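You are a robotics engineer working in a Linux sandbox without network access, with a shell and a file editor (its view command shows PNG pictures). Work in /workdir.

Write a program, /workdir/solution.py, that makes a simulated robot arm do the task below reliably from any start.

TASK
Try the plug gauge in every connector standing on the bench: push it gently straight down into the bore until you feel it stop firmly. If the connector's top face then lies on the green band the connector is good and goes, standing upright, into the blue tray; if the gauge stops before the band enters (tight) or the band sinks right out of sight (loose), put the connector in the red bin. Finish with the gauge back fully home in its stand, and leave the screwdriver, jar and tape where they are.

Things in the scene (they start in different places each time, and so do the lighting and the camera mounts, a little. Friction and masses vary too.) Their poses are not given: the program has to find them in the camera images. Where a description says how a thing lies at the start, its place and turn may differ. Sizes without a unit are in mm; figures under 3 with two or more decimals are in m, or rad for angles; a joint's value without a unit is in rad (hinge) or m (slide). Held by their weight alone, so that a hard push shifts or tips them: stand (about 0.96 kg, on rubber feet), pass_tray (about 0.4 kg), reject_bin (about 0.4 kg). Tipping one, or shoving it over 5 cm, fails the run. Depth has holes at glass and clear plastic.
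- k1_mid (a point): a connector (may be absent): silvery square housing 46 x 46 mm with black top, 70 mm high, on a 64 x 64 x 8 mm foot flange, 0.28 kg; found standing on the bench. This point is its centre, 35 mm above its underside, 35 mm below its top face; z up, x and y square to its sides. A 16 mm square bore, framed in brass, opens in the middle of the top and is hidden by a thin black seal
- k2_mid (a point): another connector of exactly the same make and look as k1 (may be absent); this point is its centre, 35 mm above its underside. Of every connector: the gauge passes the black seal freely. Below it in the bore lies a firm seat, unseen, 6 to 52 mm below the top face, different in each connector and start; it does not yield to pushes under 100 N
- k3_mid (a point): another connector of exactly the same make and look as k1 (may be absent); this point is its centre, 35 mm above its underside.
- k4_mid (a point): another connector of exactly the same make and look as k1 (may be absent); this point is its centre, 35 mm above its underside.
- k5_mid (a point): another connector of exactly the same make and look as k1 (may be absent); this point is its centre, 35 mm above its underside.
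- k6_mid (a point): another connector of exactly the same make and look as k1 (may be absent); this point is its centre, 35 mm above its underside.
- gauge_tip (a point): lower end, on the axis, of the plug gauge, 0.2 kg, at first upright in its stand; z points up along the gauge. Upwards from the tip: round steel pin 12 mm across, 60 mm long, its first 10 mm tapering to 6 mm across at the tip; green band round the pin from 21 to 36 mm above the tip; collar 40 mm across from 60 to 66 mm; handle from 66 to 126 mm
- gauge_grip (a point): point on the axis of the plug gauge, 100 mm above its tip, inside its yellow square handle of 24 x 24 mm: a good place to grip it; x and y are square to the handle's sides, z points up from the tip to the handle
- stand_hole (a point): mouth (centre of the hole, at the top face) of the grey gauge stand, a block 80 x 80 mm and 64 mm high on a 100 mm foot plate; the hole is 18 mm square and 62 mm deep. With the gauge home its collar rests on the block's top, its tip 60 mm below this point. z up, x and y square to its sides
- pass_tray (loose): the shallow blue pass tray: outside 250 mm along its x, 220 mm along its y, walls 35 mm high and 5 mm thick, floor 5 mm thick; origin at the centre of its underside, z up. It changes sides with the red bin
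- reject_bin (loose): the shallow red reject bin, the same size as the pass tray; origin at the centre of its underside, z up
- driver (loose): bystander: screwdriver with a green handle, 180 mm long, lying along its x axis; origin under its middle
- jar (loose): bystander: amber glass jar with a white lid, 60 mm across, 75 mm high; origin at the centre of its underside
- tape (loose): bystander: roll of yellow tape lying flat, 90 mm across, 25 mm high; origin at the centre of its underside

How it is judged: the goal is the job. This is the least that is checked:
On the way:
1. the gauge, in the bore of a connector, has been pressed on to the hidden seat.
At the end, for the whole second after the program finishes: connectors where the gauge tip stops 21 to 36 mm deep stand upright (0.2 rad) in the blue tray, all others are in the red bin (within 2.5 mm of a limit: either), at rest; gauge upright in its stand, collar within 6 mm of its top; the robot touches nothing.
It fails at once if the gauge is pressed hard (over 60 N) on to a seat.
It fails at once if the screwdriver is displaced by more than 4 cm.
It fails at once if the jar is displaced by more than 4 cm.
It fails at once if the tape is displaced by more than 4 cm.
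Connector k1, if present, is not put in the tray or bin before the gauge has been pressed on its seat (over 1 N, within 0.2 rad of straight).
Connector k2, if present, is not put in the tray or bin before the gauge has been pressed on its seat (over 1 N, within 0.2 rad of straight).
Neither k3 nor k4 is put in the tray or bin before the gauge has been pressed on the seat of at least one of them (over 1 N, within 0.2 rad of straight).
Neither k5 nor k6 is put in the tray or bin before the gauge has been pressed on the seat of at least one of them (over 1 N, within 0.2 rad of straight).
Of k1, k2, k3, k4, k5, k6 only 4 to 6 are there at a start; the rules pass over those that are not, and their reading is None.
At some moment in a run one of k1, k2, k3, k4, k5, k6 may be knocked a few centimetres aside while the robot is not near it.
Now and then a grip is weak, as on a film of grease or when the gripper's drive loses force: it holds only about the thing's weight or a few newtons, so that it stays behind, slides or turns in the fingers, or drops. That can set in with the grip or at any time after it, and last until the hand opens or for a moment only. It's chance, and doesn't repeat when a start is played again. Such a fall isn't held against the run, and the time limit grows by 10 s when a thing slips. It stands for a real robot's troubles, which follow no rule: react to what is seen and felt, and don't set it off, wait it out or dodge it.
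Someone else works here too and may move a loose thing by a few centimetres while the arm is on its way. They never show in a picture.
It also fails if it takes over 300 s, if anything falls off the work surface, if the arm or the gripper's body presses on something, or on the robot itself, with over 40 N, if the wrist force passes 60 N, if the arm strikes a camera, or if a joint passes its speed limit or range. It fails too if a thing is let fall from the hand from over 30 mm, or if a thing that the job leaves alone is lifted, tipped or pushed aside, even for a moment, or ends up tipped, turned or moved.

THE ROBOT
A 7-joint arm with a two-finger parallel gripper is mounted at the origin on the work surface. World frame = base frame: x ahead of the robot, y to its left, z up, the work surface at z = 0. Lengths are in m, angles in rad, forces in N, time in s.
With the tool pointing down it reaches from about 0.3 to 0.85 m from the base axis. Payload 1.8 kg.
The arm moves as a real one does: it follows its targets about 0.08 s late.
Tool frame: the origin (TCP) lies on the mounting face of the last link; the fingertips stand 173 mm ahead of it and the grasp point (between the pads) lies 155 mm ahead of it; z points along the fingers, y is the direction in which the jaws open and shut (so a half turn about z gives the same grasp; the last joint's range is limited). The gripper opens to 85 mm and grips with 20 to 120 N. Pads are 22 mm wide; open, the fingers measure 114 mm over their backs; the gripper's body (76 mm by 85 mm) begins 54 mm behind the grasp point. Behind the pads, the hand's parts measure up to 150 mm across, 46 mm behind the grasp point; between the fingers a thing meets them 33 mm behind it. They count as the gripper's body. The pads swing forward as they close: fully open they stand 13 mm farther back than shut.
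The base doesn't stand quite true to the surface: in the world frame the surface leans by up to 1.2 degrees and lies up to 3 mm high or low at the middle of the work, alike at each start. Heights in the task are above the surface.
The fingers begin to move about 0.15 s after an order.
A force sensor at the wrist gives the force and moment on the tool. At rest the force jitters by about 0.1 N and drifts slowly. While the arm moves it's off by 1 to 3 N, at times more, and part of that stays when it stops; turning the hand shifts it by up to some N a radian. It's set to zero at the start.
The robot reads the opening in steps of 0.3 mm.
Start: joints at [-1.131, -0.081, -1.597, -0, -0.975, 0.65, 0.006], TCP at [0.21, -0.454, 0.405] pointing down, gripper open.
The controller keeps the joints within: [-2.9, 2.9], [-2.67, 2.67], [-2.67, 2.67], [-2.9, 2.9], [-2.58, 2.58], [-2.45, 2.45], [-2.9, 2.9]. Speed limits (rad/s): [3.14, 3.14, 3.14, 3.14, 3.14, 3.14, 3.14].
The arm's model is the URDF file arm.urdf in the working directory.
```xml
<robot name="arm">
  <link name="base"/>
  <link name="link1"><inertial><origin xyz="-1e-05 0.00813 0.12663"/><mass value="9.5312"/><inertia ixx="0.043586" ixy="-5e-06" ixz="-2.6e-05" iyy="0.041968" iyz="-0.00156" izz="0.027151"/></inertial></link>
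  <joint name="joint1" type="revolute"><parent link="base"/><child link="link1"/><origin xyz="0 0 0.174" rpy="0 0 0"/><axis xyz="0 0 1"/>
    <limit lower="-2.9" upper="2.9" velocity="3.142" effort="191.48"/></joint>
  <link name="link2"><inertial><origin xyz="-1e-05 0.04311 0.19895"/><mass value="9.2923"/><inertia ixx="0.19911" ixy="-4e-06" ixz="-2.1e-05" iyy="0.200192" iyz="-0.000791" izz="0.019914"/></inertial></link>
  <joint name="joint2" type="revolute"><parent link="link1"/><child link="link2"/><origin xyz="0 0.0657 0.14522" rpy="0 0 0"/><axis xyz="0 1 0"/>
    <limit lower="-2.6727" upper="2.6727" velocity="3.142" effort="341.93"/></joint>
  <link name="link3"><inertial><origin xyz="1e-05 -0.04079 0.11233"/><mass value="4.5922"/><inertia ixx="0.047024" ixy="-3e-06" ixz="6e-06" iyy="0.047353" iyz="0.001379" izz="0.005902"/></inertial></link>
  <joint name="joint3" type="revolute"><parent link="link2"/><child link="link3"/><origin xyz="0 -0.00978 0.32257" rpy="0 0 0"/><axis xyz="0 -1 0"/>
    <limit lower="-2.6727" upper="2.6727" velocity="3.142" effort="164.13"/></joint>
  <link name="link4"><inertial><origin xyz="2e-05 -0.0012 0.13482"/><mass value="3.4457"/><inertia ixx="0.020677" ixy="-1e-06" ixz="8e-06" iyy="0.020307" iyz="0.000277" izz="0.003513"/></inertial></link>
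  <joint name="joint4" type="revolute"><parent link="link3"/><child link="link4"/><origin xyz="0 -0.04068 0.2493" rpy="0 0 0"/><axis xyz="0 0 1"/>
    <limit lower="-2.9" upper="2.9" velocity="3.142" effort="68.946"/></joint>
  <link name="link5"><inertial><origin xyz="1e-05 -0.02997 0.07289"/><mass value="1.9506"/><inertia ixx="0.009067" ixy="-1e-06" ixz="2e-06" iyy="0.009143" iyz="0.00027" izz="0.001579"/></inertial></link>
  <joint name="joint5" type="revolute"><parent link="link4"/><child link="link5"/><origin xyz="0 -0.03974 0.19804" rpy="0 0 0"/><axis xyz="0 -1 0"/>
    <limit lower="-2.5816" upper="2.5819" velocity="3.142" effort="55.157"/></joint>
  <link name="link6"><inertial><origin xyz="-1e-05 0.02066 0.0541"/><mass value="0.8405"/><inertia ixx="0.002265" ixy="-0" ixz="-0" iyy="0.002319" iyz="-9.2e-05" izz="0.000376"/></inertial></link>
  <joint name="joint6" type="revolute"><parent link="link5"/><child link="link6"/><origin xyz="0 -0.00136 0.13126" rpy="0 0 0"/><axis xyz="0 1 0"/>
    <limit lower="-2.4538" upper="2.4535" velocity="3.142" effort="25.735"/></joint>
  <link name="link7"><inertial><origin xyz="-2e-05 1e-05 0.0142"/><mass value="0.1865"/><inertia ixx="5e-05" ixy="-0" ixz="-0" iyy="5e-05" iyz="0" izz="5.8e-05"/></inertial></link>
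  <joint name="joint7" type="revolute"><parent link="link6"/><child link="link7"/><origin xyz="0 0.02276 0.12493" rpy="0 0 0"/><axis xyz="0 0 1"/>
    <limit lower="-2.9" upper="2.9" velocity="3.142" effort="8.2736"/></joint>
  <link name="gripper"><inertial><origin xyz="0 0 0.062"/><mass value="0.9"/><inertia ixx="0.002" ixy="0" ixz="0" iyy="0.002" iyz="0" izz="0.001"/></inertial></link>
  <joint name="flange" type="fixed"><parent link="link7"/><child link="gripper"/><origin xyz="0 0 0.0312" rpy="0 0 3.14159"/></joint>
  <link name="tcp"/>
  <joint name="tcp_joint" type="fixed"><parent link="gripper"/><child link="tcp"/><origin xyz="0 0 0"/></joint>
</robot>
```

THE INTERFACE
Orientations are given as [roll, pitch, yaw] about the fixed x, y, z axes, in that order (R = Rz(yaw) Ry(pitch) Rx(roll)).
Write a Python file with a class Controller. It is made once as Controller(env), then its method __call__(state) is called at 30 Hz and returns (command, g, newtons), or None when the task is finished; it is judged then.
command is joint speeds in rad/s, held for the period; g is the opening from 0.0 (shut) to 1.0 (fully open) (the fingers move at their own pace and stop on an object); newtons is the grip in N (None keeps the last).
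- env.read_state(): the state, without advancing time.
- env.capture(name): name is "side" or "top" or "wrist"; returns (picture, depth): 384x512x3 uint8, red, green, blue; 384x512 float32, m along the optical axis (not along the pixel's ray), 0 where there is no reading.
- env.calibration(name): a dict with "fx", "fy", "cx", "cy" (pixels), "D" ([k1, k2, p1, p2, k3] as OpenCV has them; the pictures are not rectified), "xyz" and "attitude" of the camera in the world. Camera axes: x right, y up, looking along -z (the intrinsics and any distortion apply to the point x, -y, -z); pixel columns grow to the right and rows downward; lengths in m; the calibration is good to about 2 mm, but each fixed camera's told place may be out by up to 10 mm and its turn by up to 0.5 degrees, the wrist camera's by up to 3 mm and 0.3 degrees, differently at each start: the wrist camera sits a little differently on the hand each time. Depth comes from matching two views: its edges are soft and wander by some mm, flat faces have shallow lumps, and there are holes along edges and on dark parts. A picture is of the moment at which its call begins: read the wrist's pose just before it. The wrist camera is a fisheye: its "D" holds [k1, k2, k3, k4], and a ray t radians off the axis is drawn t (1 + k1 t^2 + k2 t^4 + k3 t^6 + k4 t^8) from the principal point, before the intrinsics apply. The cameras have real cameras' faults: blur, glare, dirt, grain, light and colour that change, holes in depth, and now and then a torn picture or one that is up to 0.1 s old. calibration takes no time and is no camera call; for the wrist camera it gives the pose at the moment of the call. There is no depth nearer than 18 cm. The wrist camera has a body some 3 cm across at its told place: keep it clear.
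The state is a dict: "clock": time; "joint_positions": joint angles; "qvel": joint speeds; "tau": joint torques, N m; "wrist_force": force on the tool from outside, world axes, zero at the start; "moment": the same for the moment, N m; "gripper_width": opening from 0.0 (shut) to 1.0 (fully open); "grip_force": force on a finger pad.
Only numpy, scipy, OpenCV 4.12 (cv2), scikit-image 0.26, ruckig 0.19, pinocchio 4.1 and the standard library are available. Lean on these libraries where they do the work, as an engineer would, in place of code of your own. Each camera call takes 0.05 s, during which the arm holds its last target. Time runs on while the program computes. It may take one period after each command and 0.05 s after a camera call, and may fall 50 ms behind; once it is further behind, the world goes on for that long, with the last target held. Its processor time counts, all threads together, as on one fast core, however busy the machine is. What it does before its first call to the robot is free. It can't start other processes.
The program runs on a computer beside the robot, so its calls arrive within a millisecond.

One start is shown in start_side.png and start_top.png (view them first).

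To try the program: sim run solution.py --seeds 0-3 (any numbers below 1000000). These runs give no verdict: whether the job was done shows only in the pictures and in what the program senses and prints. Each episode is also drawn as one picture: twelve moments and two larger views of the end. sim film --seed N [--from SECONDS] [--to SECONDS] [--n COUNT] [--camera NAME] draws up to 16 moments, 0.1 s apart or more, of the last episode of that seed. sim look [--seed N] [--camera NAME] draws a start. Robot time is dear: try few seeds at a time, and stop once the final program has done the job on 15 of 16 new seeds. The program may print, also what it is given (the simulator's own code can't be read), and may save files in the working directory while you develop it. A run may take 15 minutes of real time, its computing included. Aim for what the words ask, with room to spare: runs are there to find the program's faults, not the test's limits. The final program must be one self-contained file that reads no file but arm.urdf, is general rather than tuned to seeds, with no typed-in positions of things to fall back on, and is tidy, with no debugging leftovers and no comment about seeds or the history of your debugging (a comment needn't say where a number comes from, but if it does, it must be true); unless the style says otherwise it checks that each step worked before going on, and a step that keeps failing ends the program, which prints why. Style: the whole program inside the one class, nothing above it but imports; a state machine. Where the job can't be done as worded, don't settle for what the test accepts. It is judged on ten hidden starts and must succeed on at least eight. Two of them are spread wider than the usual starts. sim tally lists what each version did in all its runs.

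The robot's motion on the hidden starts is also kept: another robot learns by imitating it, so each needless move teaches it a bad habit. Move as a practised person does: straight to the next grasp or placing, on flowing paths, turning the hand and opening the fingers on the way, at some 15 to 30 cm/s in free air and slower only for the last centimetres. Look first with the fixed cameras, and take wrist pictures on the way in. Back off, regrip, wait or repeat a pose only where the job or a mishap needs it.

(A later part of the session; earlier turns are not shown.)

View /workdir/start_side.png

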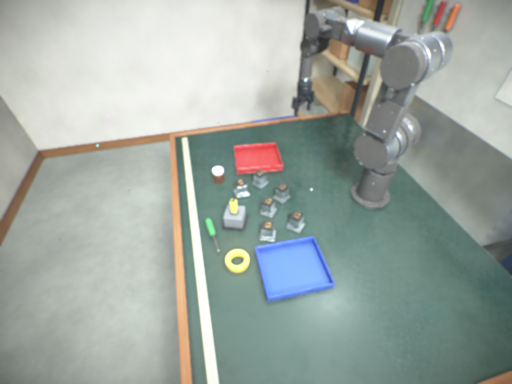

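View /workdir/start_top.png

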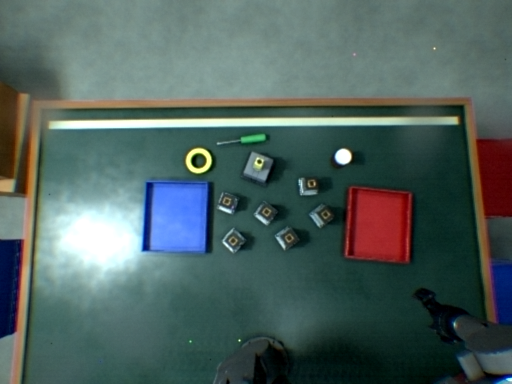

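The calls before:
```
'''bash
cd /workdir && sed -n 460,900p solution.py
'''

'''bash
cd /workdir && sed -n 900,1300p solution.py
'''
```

```text
    def next_to_sort(self):
        """The first connector of the order with the least empty travel; short carries go first."""
        waiting = [part for part in self.connectors if not (part.placed or part.astray)]
        starts = np.array([part.xy for part in waiting])
        ends = np.array([self.trays[part.tray].xy for part in waiting] + [self.hand()[:2, 3]])
        orders = np.array([(-1, *order) for order in permutations(range(len(waiting)))])
        empty = np.linalg.norm(starts[orders[:, 1:]] - ends[orders[:, :-1]], axis=2).sum(axis=1)
        carry = np.linalg.norm(starts - ends[:-1], axis=1)[orders[:, 1]]
        return waiting[orders[(empty + 0.4 * carry).argmin(), 1]]

    def tip_over(self, thing, height, yaw=None):
        """Hand place, yaw, pitch and height that hold the load upright, its foot `height` over a thing."""
        yaw = self.across.now.target_position[2] if yaw is None else yaw
        place = np.r_[thing.xy, thing.z + height] - self.hand_turn(yaw, self.held.lean) @ self.held.tip
        return place[:2], yaw, self.held.lean, place[2]

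    def grasp_yaw(self, part):
        """The yaw square to a connector that leaves the hand room and needs the least turning."""
        now, ahead = self.across.now.target_position[2], self.bearing(part.xy)
        yaws = self.nearest_turn(part.yaw, ahead / 2) + np.array([-1, 0, 1]) * np.pi / 2
        yaws = sorted(yaws[np.abs(yaws - ahead) < 2.4], key=lambda yaw: abs(yaw - now) + 0.8 * abs(yaw - ahead / 2))
        return self.roomiest(yaws, lambda yaw: (part.xy, yaw, 0.0, part.z + self.GRIP["connector"]),
                             self.PICK_OPENING, part)

    def leaning_yaws(self, xy):
        """Yaws at which a hand that holds its load askew leans to one side, where the arm follows best."""
        turns = np.outer([1.6, 2.1 if self.held.lean > 0 else 1.3], [1, -1]).ravel()
        return sorted(self.bearing(xy) + turns, key=lambda yaw: abs(yaw - self.across.now.target_position[2]))

    def roomiest(self, options, pose_of, opening=0.05, wanted=None):
        """The first option whose pose leaves the hand enough room, or else the one that leaves most."""
        side = opening / 2
        balls = np.array([[0, sign * y, z, radius] for sign in (-1, 1) for y, z, radius in (
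            (side + 0.006, 0.008, 0.011), (side + 0.010, -0.018, 0.014), (side + 0.018, -0.046, 0.018))]
            + [[0, 0, -0.09, 0.045], [0, 0, -0.14, 0.048], [0, 0, -0.22, 0.06], [0, 0, -0.33, 0.09],
               [0.077, -0.006, -0.124, 0.022]])
        columns = self.columns(wanted)

        def room(option):
            xy, yaw, pitch, z = pose_of(option)
            centres = balls[:, :3] @ self.hand_turn(yaw, pitch).T + [*xy, z]
            beside = np.linalg.norm(centres[:, None, :2] - columns[:, :2], axis=2) - columns[:, 2]
            above = centres[:, None, 2] - columns[:, 3]
            gaps = np.hypot(np.maximum(beside, 0), np.maximum(above, 0)) + np.minimum(np.maximum(beside, above), 0)
            return min(0.008, (gaps - balls[:, 3:]).min())

        return max(options, key=room)

    def columns(self, wanted=None):
        """All that stands on the bench as upright cylinders: rows of x, y, radius and top."""
        rows = [[*thing.xy, self.RADIUS[thing.kind], thing.z + self.TOP[thing.kind]]
                for thing in self.obstacles() if thing is not wanted]
        edge = np.linspace(-1, 1, 17)
        outline = np.array([place for t in edge for side in (-1, 1) for place in ((t, side), (side, t))])
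        for tray in self.trays.values():
            rim = tray.xy + (outline * self.TRAY_HALF) @ self.turn2(tray.yaw).T
            rows += [[*xy, 0.004, tray.z + self.TRAY_RIM] for xy in rim]
        return np.array(rows + [[*xy, 0.015, 0.03] for xy in self.clutter])

    def free_place(self, part):
        """A free place in the connector's tray.

        The tray fills towards the robot, which keeps what is already in it in the wrist camera's view.
        """
        tray = self.trays[part.tray]
        axes = self.turn2(self.nearest_turn(tray.yaw, self.bearing(tray.xy) / 2, np.pi))
        if tray.slots is None:
            count = sum(other.tray == part.tray for other in self.connectors)
            near = (self.work_centre - tray.xy) @ axes
            slots = sorted(product((-0.055, 0.055) if count <= 4 else (-0.075, 0.0, 0.075), (-0.049, 0.049)),
                           key=lambda slot: np.linalg.norm(slot - near))
            slots[:count] = sorted(slots[:count], key=lambda slot: (-slot[0], slot[1] * near[1]))
            tray.slots = np.array(slots + list(product(np.linspace(-0.078, 0.078, 7), np.linspace(-0.06, 0.06, 5))))
        room = np.zeros(len(tray.slots))
        for other in self.occupants(tray):
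            half = 0.032 * np.abs(self.turn2(other.yaw - tray.yaw)[0]).sum()
            gaps = np.abs(tray.slots - (other.xy - tray.xy) @ axes) - half - [0.034, 0.050]
            room = np.minimum(room, gaps.max(axis=1))
        return tray.xy + axes @ tray.slots[room.argmax()]

    def occupants(self, tray):
        return [part for part in self.connectors if part is not self.held and self.in_tray(tray, part.xy)]

    def obstacles(self):
        return [thing for thing in (*self.connectors, self.stand, self.gauge, self.jar) if thing is not self.held]

    def clear_height(self, start, end):
        """The height of the grasp point at which hand or load might just touch something on the way.

        Connectors and the jar are given a wide berth, as they may have been knocked aside.
        """
        way = np.linspace(start, end, 30)
        tops = [thing.z + self.TOP[thing.kind] for thing in self.obstacles()
                if np.linalg.norm(way - thing.xy, axis=1).min() < (0.085 if thing is self.gauge else 0.16)]
        hang = self.FINGERTIP if self.held is None else self.held.hang
        return max(tops + [self.level(self.plane, end) + self.TRAY_RIM]) + hang

    @staticmethod
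    def bearing(xy):
        return np.arctan2(xy[1], xy[0])

    @staticmethod
    def nearest_turn(angle, wish, period=np.pi / 2):
        return angle + period * np.round((wish - angle) / period)

    @staticmethod
    def turn2(angle):
        return np.array([[np.cos(angle), -np.sin(angle)], [np.sin(angle), np.cos(angle)]])

    @staticmethod
    def hand_turn(yaw, pitch, roll=0.0):
        return pin.rpy.rpyToMatrix(roll + np.pi, pitch, yaw)

    # -------------------------------------------------------------- manoeuvres

    def travel(self, xy, yaw, pitch, hover, opening=None, margin=0.016):
        """Arc over whatever is in the way; ends as the hand slows above `xy`, or if the grip fails."""
        crossing = False
        far = np.linalg.norm(self.hand()[:2, 3] - xy) > 0.06
        usual_force = self.sensed["wrist_force"].copy()
        while not self.grip_trouble():
            here = self.hand()[:3, 3]
            usual_force += 0.15 * (self.sensed["wrist_force"] - usual_force)
            if crossing and np.linalg.norm(self.sensed["wrist_force"] - usual_force) > 11.0:
                print(f"{self.sensed['clock']:.1f} s, {self.state}: the hand bumped into something; going higher")
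                self.stop_across()
                crossing, self.exit_height, hover = False, here[2] + 0.02, max(hover, here[2] + 0.04)
            clear = self.clear_height(here[:2], xy)
            arch = 0.014 if far and not (crossing and self.across.left < 0.35) else 0.0
            height = max(hover, clear + margin, self.exit_height + 0.015) + arch
            if self.rest_height is not None and here[2] < self.rest_height + 0.001:
                self.go_height(height, self.LIFT_OFF_SPEED)
            elif self.held is self.gauge and here[2] < self.exit_height - 0.025:
                self.go_height(height, self.BORE_SPEED)
            else:
                self.go_height(height)
            soon = self.upward.now.current_position[0] + 0.04 * self.upward.now.current_velocity[0]
            if not crossing and soon > max(self.exit_height, clear - 0.015):
                crossing, self.exit_height, self.rest_height = True, -np.inf, None
                self.go_across(xy, yaw, pitch)
                self.opening = opening or self.opening
            if crossing and self.across.left < 0.25 and abs(here[2] - height) < 0.02 and self.is_slow():
                return
            yield

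    def home_in(self, thing, aim, tolerance, opening=None):
        """Fly to a thing and look at it, until a picture agrees with where it was thought to be.

        If glare or the hand hides it, the next look is from a little to one side.
        """
        asides = [(0, 0), (0, 0), (-0.05, 0), (-0.03, 0.07), (-0.03, -0.07), (-0.12, 0)]
        for _ in range(12):
            xy, yaw, pitch, hover = aim()
            yield from self.travel(xy + self.turn2(yaw) @ asides[0], yaw, pitch, hover, opening)
            if self.grip_trouble():
                return False
            view = self.wrist_view()
            shift = self.refresh_tray(thing, view) if thing.kind == "tray" else self.search(thing, view)
            if shift is None:
                asides.pop(0)
                if not asides:
                    return False
            elif shift < tolerance:
                return True
            yield
        return False

    def line_up(self, xy, yaw, pitch, slack):
        """Steer for a place, and go on as soon as what is left can be made up while descending."""
        self.go_across(xy, yaw, pitch)
        while np.linalg.norm(self.hand()[:2, 3] - xy) > slack and self.across.left > 0.2 or self.across.left > 0.75:
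            yield

    def descend(self, z, slow_from=-np.inf, bore_from=-np.inf, force=5.0):
        """Move down to `z`, stopping at once on contact; returns whether there was any.

        Below `bore_from` the hand is slower and gives way sideways; below `slow_from` it feels its way.
        """
        legs = [(end, speed) for end, speed in ((bore_from, self.BORE_SPEED), (slow_from, self.TOUCH_SPEED))
                if end > z and end >= slow_from] + [(z, 0.0)]
        self.free_force = self.sensed["wrist_force"].copy()
        speed = self.LIFT_SPEED
        for end, end_speed in legs:
            feeling = speed == self.TOUCH_SPEED
            if end < self.upward.now.current_position[0] - 0.005 or not end_speed:
                self.go_height(end, speed, -end_speed)
                while self.upward.left > (self.DT if end_speed else 0) and not self.load_lost():
                    yield
                    load = self.sensed["wrist_force"] - self.free_force
                    if load[2] > (force if feeling else 9.0):
                        self.halt()
                        return True
                    if not feeling:
                        self.free_force += 0.1 * np.clip(load, -2, 2)
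                    if self.hand()[2, 3] < bore_from:
                        self.give_way(load[:2])
            speed = end_speed
        return False

    def give_way(self, side_force):
        size = np.linalg.norm(side_force)
        if size > 3.0:
            x, y, yaw, pitch, _ = self.across.now.target_position
            self.go_across(np.array([x, y]) + 0.0002 * side_force / size, yaw, pitch)

    def press(self):
        """After a touch, lean on until the push is firm; returns whether the hand stayed put."""
        touch = self.hand()[2, 3]
        yield from self.wait(0.13)
        self.go_height(touch - 0.005, 0.006)
        while self.upward.left > 0 and self.sensed["wrist_force"][2] - self.free_force[2] < 6.0:
            yield
        firm = self.upward.left > 0 and self.hand()[2, 3] > touch - 0.002
        self.halt()
        return firm

    def halt(self):
        """Stop moving up or down; if sinking, take back most of the way by which the arm lags."""
        axis = self.upward.now
        z = max(axis.current_position[0], self.hand()[2, 3] - 0.0012)
        axis.current_position, axis.current_velocity, axis.current_acceleration = [z], [0.0], [0.0]
        self.go_height(z)

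    def stop_across(self):
        axes, xy = self.across.now, self.hand()[:2, 3]
        axes.current_position = [*xy, *axes.current_position[2:]]
        axes.current_velocity = axes.current_acceleration = [0.0] * 5
        self.go_across(xy, *axes.current_position[2:4])

    def close_on(self, thing):
        """Close the fingers; returns whether they now hold something as wide as the thing."""
        self.opening = 0.0
        gaps = deque(maxlen=4)
        yield from self.wait(0.1)
        for _ in range(45):
            yield
            gaps.append(self.gap())
            if self.sensed["grip_force"] > 2.0 and len(gaps) == 4 and np.ptp(gaps) < 0.0007:
                break
        if abs(self.gap() - self.WIDTH[thing.kind]) > 0.004:
            return False
        self.held, self.rest_height, thing.lean = thing, self.hand()[2, 3], 0.0
        return True

    def let_go(self, opening):
        self.held, self.rest_height, self.opening = None, None, opening
        start = self.gap()
        for _ in range(30):
            yield
            if self.gap() > min(start + 0.008, opening - 0.002):
                break

    def gap(self):
        return self.sensed["gripper_width"] * self.STROKE

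    def load_lost(self):
        return self.held is not None and self.gap() < self.WIDTH[self.held.kind] - 0.009

    def grip_weak(self):
        return self.held is not None and self.sensed["grip_force"] < 0.4 * self.GRIP_FORCE

    def grip_trouble(self):
        """The state that deals with a failing grip, if one is called for."""
        if self.load_lost():
            return "lost_hold"
        return "regrip" if self.grip_weak() and self.rest_height is not None else None

    def wait(self, seconds):
        for _ in range(round(seconds / self.DT)):
            yield

    # ------------------------------------------------------------------ motion

    def hand_pose(self, q):
        pin.framesForwardKinematics(self.model, self.data, q)
        pose = self.bench @ self.data.oMf[self.tcp].homogeneous
        pose[:3, 3] += self.GRASP_REACH * pose[:3, 2]
        return pose

    def hand(self):
        return self.hand_pose(self.sensed["joint_positions"])

    def is_slow(self):
        """Whether the hand moves slowly enough for a sharp picture, during which it must pause."""
        q, rate = self.sensed["joint_positions"], self.sensed["qvel"]
        motion = (self.hand_pose(q + 0.01 * rate) - self.hand_pose(q)) / 0.01
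        return np.linalg.norm(motion[:2, 3]) + 0.08 * np.linalg.norm(motion[:3, 0]) < 0.06 and abs(motion[2, 3]) < 0.09

    def start_motion(self):
        """Set up two jerk-limited generators, across and upward, whose moves overlap into arcs."""
        q = self.sensed["joint_positions"]
        # The joints start a little off their targets, and it is the targets that the speeds move.
        q = q + np.clip(self.START_JOINTS - q, -0.01, 0.01)
        self.q_plan, self.q_sent, self.exit_height = q, q, -np.inf
        pose = self.hand_pose(q)
        roll, pitch, yaw = pin.rpy.matrixToRpy(pose[:3, :3] @ np.diag([1.0, -1.0, -1.0]))
        self.across = self.new_axes([*pose[:2, 3], yaw, pitch, roll], [0.7, 0.7, 4, 2, 2], [3.5, 3.5, 20, 10, 10])
        self.upward = self.new_axes([pose[2, 3]], [0.8], [4.0])
        self.go_across(pose[:2, 3], yaw, 0.0)
        self.go_height(pose[2, 3])

    def new_axes(self, position, acceleration, jerk):
        n = len(position)
        axes = SimpleNamespace(otg=ruckig.Ruckig(n, self.DT), now=ruckig.InputParameter(n),
                               out=ruckig.OutputParameter(n), preview=ruckig.Trajectory(n), left=0.0)
        axes.now.current_position = position
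        axes.now.max_acceleration, axes.now.max_jerk = acceleration, jerk
        axes.now.synchronization = ruckig.Synchronization.Phase
        return axes

    @staticmethod
    def steer(axes, target, speeds):
        axes.now.target_position, axes.now.max_velocity = target, speeds
        axes.otg.calculate(axes.now, axes.preview)
        axes.left = axes.preview.duration

    def go_across(self, xy, yaw, pitch):
        xy = xy * np.clip(np.linalg.norm(xy), *self.REACH) / np.linalg.norm(xy)
        way = np.abs(xy - self.across.now.current_position[:2]) + 1e-6
        speed = self.TRAVEL_SPEED * way.max() / np.linalg.norm(way)
        self.steer(self.across, [*xy, yaw, pitch, 0.0], [speed, speed, 1.4, 0.8, 0.8])

    def go_height(self, z, speed=LIFT_SPEED, end_velocity=0.0):
        self.upward.now.target_velocity = [end_velocity]
        self.steer(self.upward, [z], [speed * 1.01])

    def servo(self):
        """Advance the planned hand pose by one period and return the joint speeds that follow it."""
        for axes in (self.across, self.upward):
            axes.otg.update(axes.now, axes.out)
            axes.out.pass_to_input(axes.now)
            axes.left = max(axes.out.trajectory.duration - axes.out.time, 0.0)
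        x, y, *angles = self.across.now.current_position
        turn = self.hand_turn(*angles)
        place = np.array([x, y, self.upward.now.current_position[0]]) - self.GRASP_REACH * turn[:, 2]
        goal = pin.SE3(self.bench).inverse() * pin.SE3(turn, place)
        q = self.q_plan
        for i in range(4):
            jacobian = pin.computeFrameJacobian(self.model, self.data, q, self.tcp, pin.LOCAL_WORLD_ALIGNED)
            pin.framesForwardKinematics(self.model, self.data, q)
            tcp = self.data.oMf[self.tcp]
            error = np.r_[goal.translation - tcp.translation, pin.log3(goal.rotation @ tcp.rotation.T)]
            inverse = jacobian.T @ np.linalg.inv(jacobian @ jacobian.T + 2e-4 * np.eye(6))
            step = inverse @ error
            if i == 0:
                # While the hand moves, the spare joint eases the wrist back towards its starting shape.
                drift = 1.5 * np.linalg.norm(step) * (self.START_JOINTS - q) * [0, 0, 0, 1, 1, 1, 0]
                step += drift - inverse @ jacobian @ drift
            q = q + step / max(1.0, np.abs(step).max() / 0.05)
        self.q_plan = q = np.clip(q, self.model.lowerPositionLimit + 0.08, self.model.upperPositionLimit - 0.08)
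        rate = (q - self.q_sent) / self.DT
        rate /= max(1.0, np.abs(rate).max() / 1.9)
        self.q_sent = self.q_sent + rate * self.DT
        return rate

    # ----------------------------------------------------------------- cameras

    def snap(self, name, stride):
        """A picture, the poses it was taken at, and the point cloud of every `stride`th pixel."""
        lens = self.env.calibration(name)
        hand = self.hand_pose(self.env.read_state()["joint_positions"])
        picture, depth = self.env.capture(name)
        pose = pin.SE3(pin.rpy.rpyToMatrix(*lens["attitude"]) @ np.diag([1.0, -1.0, -1.0]), np.array(lens["xyz"]))
        view = SimpleNamespace(
            picture=picture, hand=hand, pose=self.bench @ pose.homogeneous, fisheye=name == "wrist",
            matrix=np.array([[lens["fx"], 0, lens["cx"]], [0, lens["fy"], lens["cy"]], [0, 0, 1]]),
            distortion=np.array(lens["D"], float))
        if name not in self.rays:
            rows, columns = np.mgrid[:depth.shape[0]:stride, :depth.shape[1]:stride]
            pixels = np.dstack([columns, rows]).reshape(-1, 1, 2).astype(float)
            undistort = cv2.fisheye.undistortPoints if view.fisheye else cv2.undistortPoints
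            flat = undistort(pixels, view.matrix, view.distortion).reshape(-1, 2)
            self.rays[name] = np.c_[flat, np.ones(len(flat))], np.abs(flat).max(axis=1) < 2.0
        rays, sound = self.rays[name]
        depth = depth[::stride, ::stride].ravel()
        seen = sound & (depth > 0)
        view.points = (rays[seen] * depth[seen, None]) @ view.pose[:3, :3].T + view.pose[:3, 3]
        return view

    def fixed_view(self, name):
        """A fixed camera's points within the arm's reach, with their heights above the surface."""
        view = self.snap(name, 1)
        x, y, z = view.points.T
        view.points = view.points[(x > 0.17) & (x < 0.9) & (np.abs(y) < 0.74) & (np.abs(z - 0.06) < 0.1)]
        view.plane = self.fit_plane(view.points[::5])
        view.heights = view.points[:, 2] - self.level(view.plane, view.points)
        return view

    def wrist_view(self):
        """A wrist picture; the surface near the hand is measured anew if enough of it shows."""
        view = self.last_view = self.snap("wrist", 2)
        points = view.points[::2].copy()
        bare = (np.abs(points[:, 2]) < 0.03) & (np.linalg.norm(points[:, :2] - view.hand[:2, 3], axis=1) < 0.22)
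        for tray in self.trays.values():
            floor = self.in_tray(tray, points, 0.02)
            points[floor, 2] -= self.TRAY_FLOOR
            bare &= floor | ~self.in_tray(tray, points, -0.02)
        if bare.sum() > 600:
            self.plane = self.fit_plane(points[bare])
        view.heights = view.points[:, 2] - self.level(self.plane, view.points)
        return view

    def level_bench(self, views):
        slope = np.mean([view.plane[:2] for view in views], axis=0)
        turn = np.eye(4)
        turn[:3, :3] = Rotation.from_rotvec([-slope[1], slope[0], 0]).as_matrix()
        turn[2, 3] = -np.mean([view.plane[2] for view in views])
        self.bench = turn @ self.bench
        for view in views:
            view.points, view.pose = view.points @ turn[:3, :3].T + turn[:3, 3], turn @ view.pose
            view.plane = view.plane - [*slope, -turn[2, 3]]

    @staticmethod
    def fit_plane(points):
        basis = np.c_[points[:, :2], np.ones(len(points))]
        plane = np.array([0, 0, np.percentile(points[:, 2], 40)])
        for band in (0.015, 0.007, 0.004, 0.0025, 0.0025):
            near = np.abs(points[:, 2] - basis @ plane) < band
            plane = np.linalg.lstsq(basis[near], points[near, 2], rcond=None)[0]
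        return plane

    @staticmethod
    def level(plane, places):
        return places[..., :2] @ plane[:2] + plane[2]

    def floor_at(self, xy):
        return self.level(self.plane, xy) + self.TRAY_FLOOR * any(self.in_tray(tray, xy) for tray in self.trays.values())

    def in_tray(self, tray, places, inset=0.0):
        return (np.abs((places[..., :2] - tray.xy) @ self.turn2(tray.yaw)) < self.TRAY_HALF - inset).all(axis=-1)

    # --------------------------------------------------------- mapping the scene

    @staticmethod
    def clusters(points, chosen, least_area):
        """Masks of the groups of chosen points that touch as seen from above."""
        if not chosen.any():
            return []
        cells = ((points[chosen, :2] - points[chosen, :2].min(axis=0)) / 0.005).astype(int)
        grid = np.zeros(cells.max(axis=0) + 1, bool)
        grid[tuple(cells.T)] = True
```

```text
        grid[tuple(cells.T)] = True
        labels, _ = ndimage.label(grid, np.ones((3, 3)))
        groups = np.zeros(len(points), int)
        groups[chosen] = labels[tuple(cells.T)]
        areas = np.bincount(labels.ravel()) * 0.005 ** 2
        return [groups == label for label in np.flatnonzero(areas > least_area) if label]

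    def tall_things(self, view):
        """What stands about as high as a connector, or higher, in a fixed camera's view."""
        blobs = []
        for own in self.clusters(view.points, view.heights > 0.052, 0.0008):
            points, heights = view.points[own, :2].astype(np.float32), view.heights[own]
            upper = heights >= min(np.median(heights), 0.07)
            blobs.append(SimpleNamespace(points=points, heights=heights, area=cv2.contourArea(cv2.convexHull(points)),
                                         xy=points[upper].mean(axis=0, dtype=float), top=np.percentile(heights, 97)))
        return blobs

    def map_scene(self, top, side):
        """Tell stand, jar, connectors and trays apart; returns whether all of them were found."""
        found = [self.tall_things(view) for view in (top, side)]
        stands = [[blob for blob in blobs if 0.1 < blob.top < 0.14 and 0.004 < blob.area < 0.009] for blobs in found]
        if [len(blobs) for blobs in stands] != [1, 1]:
            return False
        block, offset = stands[0][0], stands[1][0].xy - stands[0][0].xy
        yaw = np.radians(cv2.minAreaRect(block.points)[2])
        middle = block.points[block.heights > 0.095].mean(axis=0, dtype=float)
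        self.stand, self.gauge = self.new_thing("stand", middle, yaw), self.new_thing("gauge", middle, yaw)

        places = []
        for blobs, shift in zip(found, (0.0, offset)):
            places += [blob.xy - shift for blob in blobs if self.is_small(blob)
                       and all(np.linalg.norm(blob.xy - shift - xy) > 0.05 for xy in places + [middle])]
        if not 5 <= len(places) <= 7:
            return False
        whiteness = 0
        for view, shift in ((top, 0.0), (side, offset)):
            spots = np.array(places)[:, None] + shift + np.dstack(np.mgrid[-2:3, -2:3]).reshape(-1, 2) * 0.007
            tops = np.dstack([spots, self.level(view.plane, spots) + self.TOP["connector"]])
            whiteness += np.log(np.median(self.sample(view, tops).min(axis=2), axis=1).clip(10))
        self.jar = self.new_thing("jar", places.pop(whiteness.argmax()))
        self.connectors = [self.new_thing("connector", xy) for xy in places]
        self.work_centre = np.mean(places, axis=0)
        return self.map_trays(top, side, offset)

    def map_trays(self, top, side, offset):
        """Find both trays by their rims, and note the low things that lie about."""
        trays = []
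        for _ in range(2):
            found = self.find_rim(top, np.array([0.55, 0.0]), (0.28, 0.64), avoid=trays)
            if found.score < 0.25:
                return False
            trays.append(self.new_thing("tray", found.xy, found.yaw))

        def blueness(tray):
            spots = tray.xy + np.dstack(np.mgrid[-8:9, -8:9]) * 0.01
            return sum(self.sample(view, np.dstack([spots + shift, self.level(view.plane, spots)])).mean(axis=(0, 1))
                       for view, shift in ((top, 0.0), (side, offset))) @ [-1, 0, 1]

        self.trays = dict(zip(("red", "blue"), sorted(trays, key=blueness)))
        low = top.points[(top.heights > 0.011) & (top.heights < 0.04), :2]
        for tray in trays:
            low = low[~self.in_tray(tray, low, -0.015)]
        for thing in self.obstacles():
            low = low[np.linalg.norm(low - thing.xy, axis=1) > self.RADIUS[thing.kind] + 0.025]
        self.clutter = np.unique(np.round(low / 0.015), axis=0) * 0.015
        return True

    @staticmethod
    def is_small(blob):
        """Whether a blob has the size of a connector or of the jar."""
        return 0.06 < blob.top < 0.09 and 0.0007 < blob.area < 0.004

    @staticmethod
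    def new_thing(kind, xy, yaw=0.0):
        return SimpleNamespace(kind=kind, xy=xy.copy(), z=0.0, yaw=yaw, lean=0.0, tray=None, placed=False,
                               astray=False, slots=None)

    def align_map(self, shift, z):
        """Correct the top camera's offset for all that the wrist camera has not seen yet."""
        if not self.map_aligned:
            self.map_aligned = True
            self.clutter = self.clutter + np.clip(shift, -0.015, 0.015)
            for thing in (*self.connectors, *self.trays.values(), self.jar):
                thing.xy, thing.z = thing.xy + np.clip(shift, -0.015, 0.015), z

    def refresh(self, thing, view, reach=0.03, least=0.72):
        """Update a thing from a wrist picture; returns how far off it was, or None if it is not seen."""
        if thing is None:
            return None
        frame = np.eye(4)
        frame[2, :2] = self.plane[:2]
        frame[:3, 3] = *thing.xy, self.floor_at(thing.xy) + self.TOP[thing.kind]
        rivals = [other.xy - thing.xy for other in self.connectors if other is not thing and other is not self.held]
        found = self.find_mark(view, thing.kind, frame, reach, rivals)
        xy = thing.xy + found.offset
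        z = self.floor_at(xy)
        if found.score < least:
            return None
        shift = np.linalg.norm(np.r_[found.offset, (z - thing.z) / 3])
        thing.xy, thing.yaw = xy, found.yaw
        if thing.tray is None:  # A gauged connector keeps the height that was measured at rest.
            thing.z = z
        return shift

    def search(self, thing, view):
        """Refresh a thing, looking farther afield if it is not near its last place."""
        least = self.LEAST_MATCH[thing.kind]
        shift = self.refresh(thing, view, least=least)
        return self.refresh(thing, view, 0.1, least + 0.04) if shift is None else shift

    def refresh_tray(self, tray, view):
        """Update a tray and the connectors in it; returns the largest shift, or None if it is not seen."""
        found = self.find_rim(view, tray.xy, (0.08, 0.08), near_yaw=tray.yaw)
        if found.score < 0.07:
            return None
        inside, moved = self.occupants(tray), found.xy - tray.xy
        tray.xy, tray.z, tray.yaw = found.xy, self.level(self.plane, view.hand[:2, 3]), found.yaw
        shifts = [self.search(part, view) for part in inside]
        tray.hidden = [part for part, shift in zip(inside, shifts) if shift is None]
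        return max([np.linalg.norm(moved)] + [shift for shift in shifts if shift is not None])

    # --------------------------------------------------------- template matching

    def draw_marks(self, kind):
        """A brass frame, the end of the handle or the hole of the stand, at every 5 degrees.

        The held handle is always square to the camera, which also sees its yellow side.
        """
        grid = np.dstack(np.mgrid[-16:17, -16:17]).astype(float)
        marks = []
        for angle in np.radians([0] if kind == "held" else np.arange(0, 90, 5)):
            square = np.abs(grid @ self.turn2(angle)).max(axis=2)
            disc = np.linalg.norm(grid, axis=2)
            inner, outer = {"connector": (square - 8, 12 - square),
                            "gauge": (disc - 9, 12 - square),
                            "held": (disc - 9, 12 - np.maximum(-grid[..., 0], np.abs(grid[..., 1]))),
                            "stand": (square - 9, np.inf)}[kind]
            marks.append(((1 + np.tanh(inner / 1.2)) * (1 + np.tanh(outer / 1.2))).astype(np.float32))
        return marks

    def draw_rims(self):
        """The rim of a tray, at every 3 degrees."""
        grid = np.dstack(np.mgrid[-43:44, -43:44]) * self.TRAY_CELL
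        rims = []
        for angle in np.radians(np.arange(0, 180, 3)):
            off = (np.abs(grid @ self.turn2(angle)) - self.TRAY_HALF).max(axis=2)
            rim = np.exp(-0.5 * (off / 0.005) ** 2)
            rims.append((rim / rim.sum()).astype(np.float32))
        return rims

    @staticmethod
    def peak(scores):
        """Index of the best score, to a fraction of a step."""
        best = np.array(np.unravel_index(scores.argmax(), scores.shape))
        fine = best.astype(float)
        for axis, step in enumerate(np.eye(scores.ndim, dtype=int)):
            before, at, after = (scores[tuple((best + k * step) % scores.shape)] for k in (-1, 0, 1))
            fine[axis] += 0.5 * (before - after) / (before - 2 * at + after - 1e-9)
        return fine

    @staticmethod
    def sample(view, points):
        """Colours of a picture at a grid of points in space."""
        local = (points.reshape(-1, 1, 3) - view.pose[:3, 3]) @ view.pose[:3, :3]
        if view.fisheye:
            flat = local[..., :2] / np.maximum(local[..., 2:], 1e-3)
            pixels = cv2.fisheye.distortPoints(flat, view.matrix, view.distortion)
        else:
            pixels = cv2.projectPoints(local, np.zeros(3), np.zeros(3), view.matrix, view.distortion)[0]
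        pixels = pixels.reshape(*points.shape[:2], 2).astype(np.float32)
        return cv2.remap(view.picture, pixels, None, cv2.INTER_CUBIC).astype(np.float32)

    @staticmethod
    def yellowness(colours):
        bright = (colours[..., 0] + colours[..., 1]) / 2
        return (bright - colours[..., 2]) / (bright + 40)

    def find_mark(self, view, kind, frame, reach, rivals=()):
        """Best match of a mark in the xy plane of `frame`, away from where its rivals are."""
        n = round(reach / self.MARK_CELL)
        grid = np.dstack(np.mgrid[-n - 16:n + 17, -n - 16:n + 17]) * self.MARK_CELL
        patch = self.sample(view, grid @ frame[:3, :2].T + frame[:3, 3])
        patch = cv2.GaussianBlur(patch, (5, 5), 0.9)
        patch = patch.mean(axis=2) if kind == "stand" else self.yellowness(patch)
        scores = np.array([cv2.matchTemplate(patch, mark, cv2.TM_CCOEFF_NORMED) for mark in self.marks[kind]])
        for rival in rivals:
            scores[:, np.linalg.norm(grid[16:-16, 16:-16] - rival, axis=2) < 0.035] = 0
        best = self.peak(scores)
        return SimpleNamespace(offset=(best[1:] - n) * self.MARK_CELL, yaw=np.radians(5 * best[0]), score=scores.max())

    def find_rim(self, view, xy, reach, near_yaw=None, avoid=()):
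        """Best match of a tray's rim to the points at about its height."""
        n = np.round(np.array(reach) / self.TRAY_CELL).astype(int)
        shape = 2 * (n + 43) + 1
        cells = np.round((view.points[:, :2] - xy) / self.TRAY_CELL).astype(int) + n + 43
        inside = ((cells >= 0) & (cells < shape)).all(axis=1)
        for tray in avoid:
            inside &= ~self.in_tray(tray, view.points, -0.015)
        tops = np.zeros(shape, np.float32)
        np.maximum.at(tops, tuple(cells[inside].T), view.heights[inside].astype(np.float32))
        evidence = np.clip((tops - 0.008) / 0.010, 0, 1)
        evidence[ndimage.binary_dilation(tops > 0.046, iterations=4)] = 0
        turns = np.arange(60) if near_yaw is None else np.arange(-6, 7) + round(np.degrees(near_yaw) / 3)
        scores = np.array([cv2.matchTemplate(evidence, self.rims[i % 60], cv2.TM_CCORR) for i in turns])
        best = self.peak(scores)
        return SimpleNamespace(xy=xy + (best[1:] - n) * self.TRAY_CELL, yaw=np.radians(3 * (turns[0] + best[0])),
                               score=scores.max())

    # ------------------------------------------------------ things in the hand

    def under_hand(self, part, view):
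        """Whether the top of a connector shows between the fingers, where it should be."""
        frame = view.hand.copy()
        frame[:3, 3] += (part.hang - self.TOP["connector"]) * frame[:3, 2]
        found = self.find_mark(view, "connector", frame, 0.012)
        return found.score > 0.45 and np.linalg.norm(found.offset) < 0.005

    def gauge_home(self, view):
        """Whether the end of the handle shows where it is with the collar on the stand."""
        frame = view.hand.copy()
        frame[:3, 3] = *self.stand.xy, self.stand.z + self.TOP["gauge"]
        found = self.find_mark(view, "held", frame, 0.012)
        return found.score > 0.55 and np.abs(found.offset).max() < 0.006

    def handle_end(self, view, grip_height):
        """Where the end of the held handle shows in the plane it has when gripped so high, or None."""
        camera = np.linalg.solve(view.hand, view.pose[:, 3])[:3]
        end = grip_height - self.GAUGE_LENGTH
        for slide in (0, -0.007, 0.008, 0.016, 0.025, 0.034, 0.043):
            frame = view.hand.copy()
            frame[:3, 3] += (end + slide) * frame[:3, 2]
            found = self.find_mark(view, "held", frame, 0.014)
            if found.score > 0.6:
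                xy = camera[:2] + (found.offset - camera[:2]) * (end - camera[2]) / (end + slide - camera[2])
                return SimpleNamespace(xy=xy, slide_per_shift=(end - camera[2]) / (camera[0] - xy[0]))
        return None

    def note_gauge_grip(self):
        """Record the place of the tip in the hand, from two pictures that agree."""
        gauge, last = self.gauge, None
        for _ in range(5):
            view = self.wrist_view()
            gauge.hang = view.hand[2, 3] - self.level(self.plane, self.stand.xy) - self.HOME_TIP
            seen = self.handle_end(view, gauge.hang)
            if seen and last and np.abs(seen.xy - last.xy).max() < 0.0005:
                gauge.end = (seen.xy + last.xy) / 2
                aimed = (gauge.xy - view.hand[:2, 3]) @ view.hand[:2, 0]
                gauge.tip = gauge.tip_gripped = np.array([(gauge.end[0] + aimed) / 2, gauge.end[1], gauge.hang])
                return True
            last = seen
        return False

    def gauge_slipped(self, view):
        """Whether the gauge has moved since it was gripped; if so, it is taken to have slid."""
        gauge, slides = self.gauge, []
        for attempt in range(3):
            seen = self.handle_end(view if attempt == 0 else self.wrist_view(), gauge.tip_gripped[2])
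            if seen:
                slides.append((seen.xy[0] - gauge.end[0]) * seen.slide_per_shift)
                if abs(slides[-1]) < 0.0013:
                    gauge.tip, gauge.hang = gauge.tip_gripped, gauge.tip_gripped[2]
                    return False
        gauge.tip = gauge.tip_gripped + [0, 0, np.median(slides) if slides else 0.03]
        gauge.hang = gauge.tip[2]
        return True

    # ------------------------------------------------------------ fallen things

    def unexplained(self, view, lost):
        """Which points stand above the floor and belong to no other known thing."""
        free = (view.heights > 0.009) & (view.heights < 0.2) & (np.linalg.norm(view.points[:, :2], axis=1) < 0.9)
        for tray in self.trays.values():
            rim = self.in_tray(tray, view.points, -0.012) & ~self.in_tray(tray, view.points, 0.010)
            free &= ~(rim & (view.heights < self.TRAY_RIM + 0.004))
        if len(self.clutter):
            low = free & (view.heights < 0.03)
            free[low] = spatial.KDTree(self.clutter).query(view.points[low, :2])[0] > 0.014
        for thing in self.obstacles():
            if thing is not lost:
                near = np.linalg.norm(view.points[:, :2] - thing.xy, axis=1) < self.RADIUS[thing.kind] + 0.008
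                free &= ~(near & (view.points[:, 2] < thing.z + self.TOP[thing.kind] + 0.006))
        return free

    def handle_over_stand(self, view):
        """Whether the depth picture shows the end of the handle where it is when the gauge is home."""
        heights = view.heights[np.linalg.norm(view.points[:, :2] - self.stand.xy, axis=1) < 0.009]
        return len(heights) > 10 and abs(np.percentile(heights, 75) - self.TOP["gauge"]) < 0.004

    @staticmethod
    def to_block(local, half, bottom, top, round_off=False):
        """Signed distance to a square block, or a cylinder, on the z axis."""
        across = np.linalg.norm(local[:, :2], axis=1, keepdims=True) if round_off else np.abs(local[:, :2])
        gaps = np.c_[across - half, np.abs(local[:, 2] - (top + bottom) / 2) - (top - bottom) / 2]
        return np.linalg.norm(np.maximum(gaps, 0), axis=1) + np.minimum(gaps.max(axis=1), 0)

    def fit_body(self, kind, misfit, middle, heading, starts):
        """Best pose, at its grip, of a body; each start is (turn from `heading`, tilt, height of `middle`)."""
        best = None
        for turn, tilt, height in starts:
            start = Rotation.from_euler("yz", [tilt, heading + turn]).as_matrix()
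            foot = middle - height * start[:, 2]

            def pose(change, start=start, foot=foot):
                body = pin.exp3(change[:3] * 20) @ start
                return body, foot + change[3:] + 0.05 * (start - body)[:, 2]

            fit = optimize.least_squares(lambda change: misfit(*pose(change)), np.zeros(6),
                                         loss="cauchy", f_scale=0.002, max_nfev=25)
            if best is None or fit.cost < best[0]:
                best = fit.cost, *pose(fit.x)
        _, body, foot = best
        return pin.SE3(body, foot + self.GRIP[kind] * body[:, 2]).homogeneous

    def fit_gauge(self, view):
        """Pose of the gauge from its yellow handle and the points round it, or None."""
        free = self.unexplained(view, self.gauge)
        if not free.any():
            return None
        blurred = SimpleNamespace(**{**vars(view), "picture": cv2.blur(view.picture, (3, 3))})
        yellow = free.copy()
        yellow[free] = self.yellowness(self.sample(blurred, view.points[None, free]))[0] > 0.15
        handles = []
        for own in self.clusters(view.points, yellow, 0.0003):
            width, length = sorted(cv2.minAreaRect(view.points[own, :2].astype(np.float32))[1])
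            top = np.percentile(view.heights[own], 90)
            if 0.016 < width < 0.045 and length < 0.078 and top > 0.02 and (length > 0.048 or top > 0.09):
                handles.append((view.points[own], length))
        if not handles:
            return None
        handle, length = min(handles, key=lambda found: np.linalg.norm(found[0][:, :2].mean(axis=0) - self.gauge.xy))
        middle = handle.mean(axis=0)
        towards_camera = (view.pose[:3, 3] - middle) / np.linalg.norm(view.pose[:3, 3] - middle)
        rest = view.points[free & ~yellow & (np.linalg.norm(view.points - middle, axis=1) < 0.10)]
        handle, rest = handle[::1 + len(handle) // 250], rest[::1 + len(rest) // 250]

        def misfit(body, foot):
            a, b = (handle - foot) @ body, (rest - foot) @ body
            grip = (0.012, self.HANDLE_FOOT, self.GAUGE_LENGTH)
            whole = np.min([self.to_block(b, *grip), self.to_block(b, 0.020, 0.060, 0.066, True),
                            self.to_block(b, 0.006, 0.0, 0.060, True)], axis=0)
            # The points lie on the near side of the handle.
            too_near = max(0.0, (foot + 0.096 * body[:, 2] - middle) @ towards_camera)
            return np.r_[self.to_block(a, *grip), whole, np.full(40, too_near)]

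        heading = self.bearing(np.linalg.svd(handle[:, :2] - middle[:2], full_matrices=False)[2][0])
        tilts = (0.1,) if length < 0.042 else (0.1, 0.8, 1.6)
        pose = self.fit_body("gauge", misfit, middle - 0.010 * towards_camera, heading,
                             [(turn, tilt, 0.096) for turn in (0, np.pi) for tilt in tilts])
        off = misfit(pose[:3, :3], pose[:3, 3] - self.GRIP["gauge"] * pose[:3, 2])[:len(handle)]
        return pose if np.median(np.abs(off)) < 0.003 else None

    def fit_connector(self, part, view):
        """Pose of the connector-sized lump nearest to where one was lost, or None."""
        free = self.unexplained(view, part)
        lumps = [view.points[own] for own in self.clusters(view.points, free & (view.heights > 0.036), 0.0014)]
        if not lumps:
            return None
        lump = min(lumps, key=lambda lump: np.linalg.norm(lump[:, :2].mean(axis=0) - part.xy))
        middle, _, degrees = cv2.minAreaRect(lump[:, :2].astype(np.float32))
        points = view.points[free & (np.linalg.norm(view.points[:, :2] - middle, axis=1) < 0.06)]
        points = points[::1 + len(points) // 400]
        floor = self.floor_at(np.array(middle))
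        corners = np.array([(x * half, y * half, z) for half, z in ((0.032, 0), (0.032, 0.008), (0.023, 0.070))
                            for x in (-1, 1) for y in (-1, 1)])

        def misfit(body, foot):
            local = (points - foot) @ body
            lowest = (corners @ body[2]).min() + foot[2] - floor
            return np.r_[np.minimum(self.to_block(local, 0.023, 0.0, 0.070), self.to_block(local, 0.032, 0.0, 0.008)),
                         np.full(40, lowest)]

        pose = self.fit_body("connector", misfit, np.r_[middle, floor + 0.032], np.radians(degrees), [(0, 0.0, 0.032)]
                             + [(turn, tilt, 0.035) for turn in np.arange(4) * np.pi / 2 for tilt in (0.6, 1.7)])
        off = misfit(pose[:3, :3], pose[:3, 3] - self.GRIP["connector"] * pose[:3, 2])
        return pose if np.median(np.abs(off)) < 0.003 else None
```

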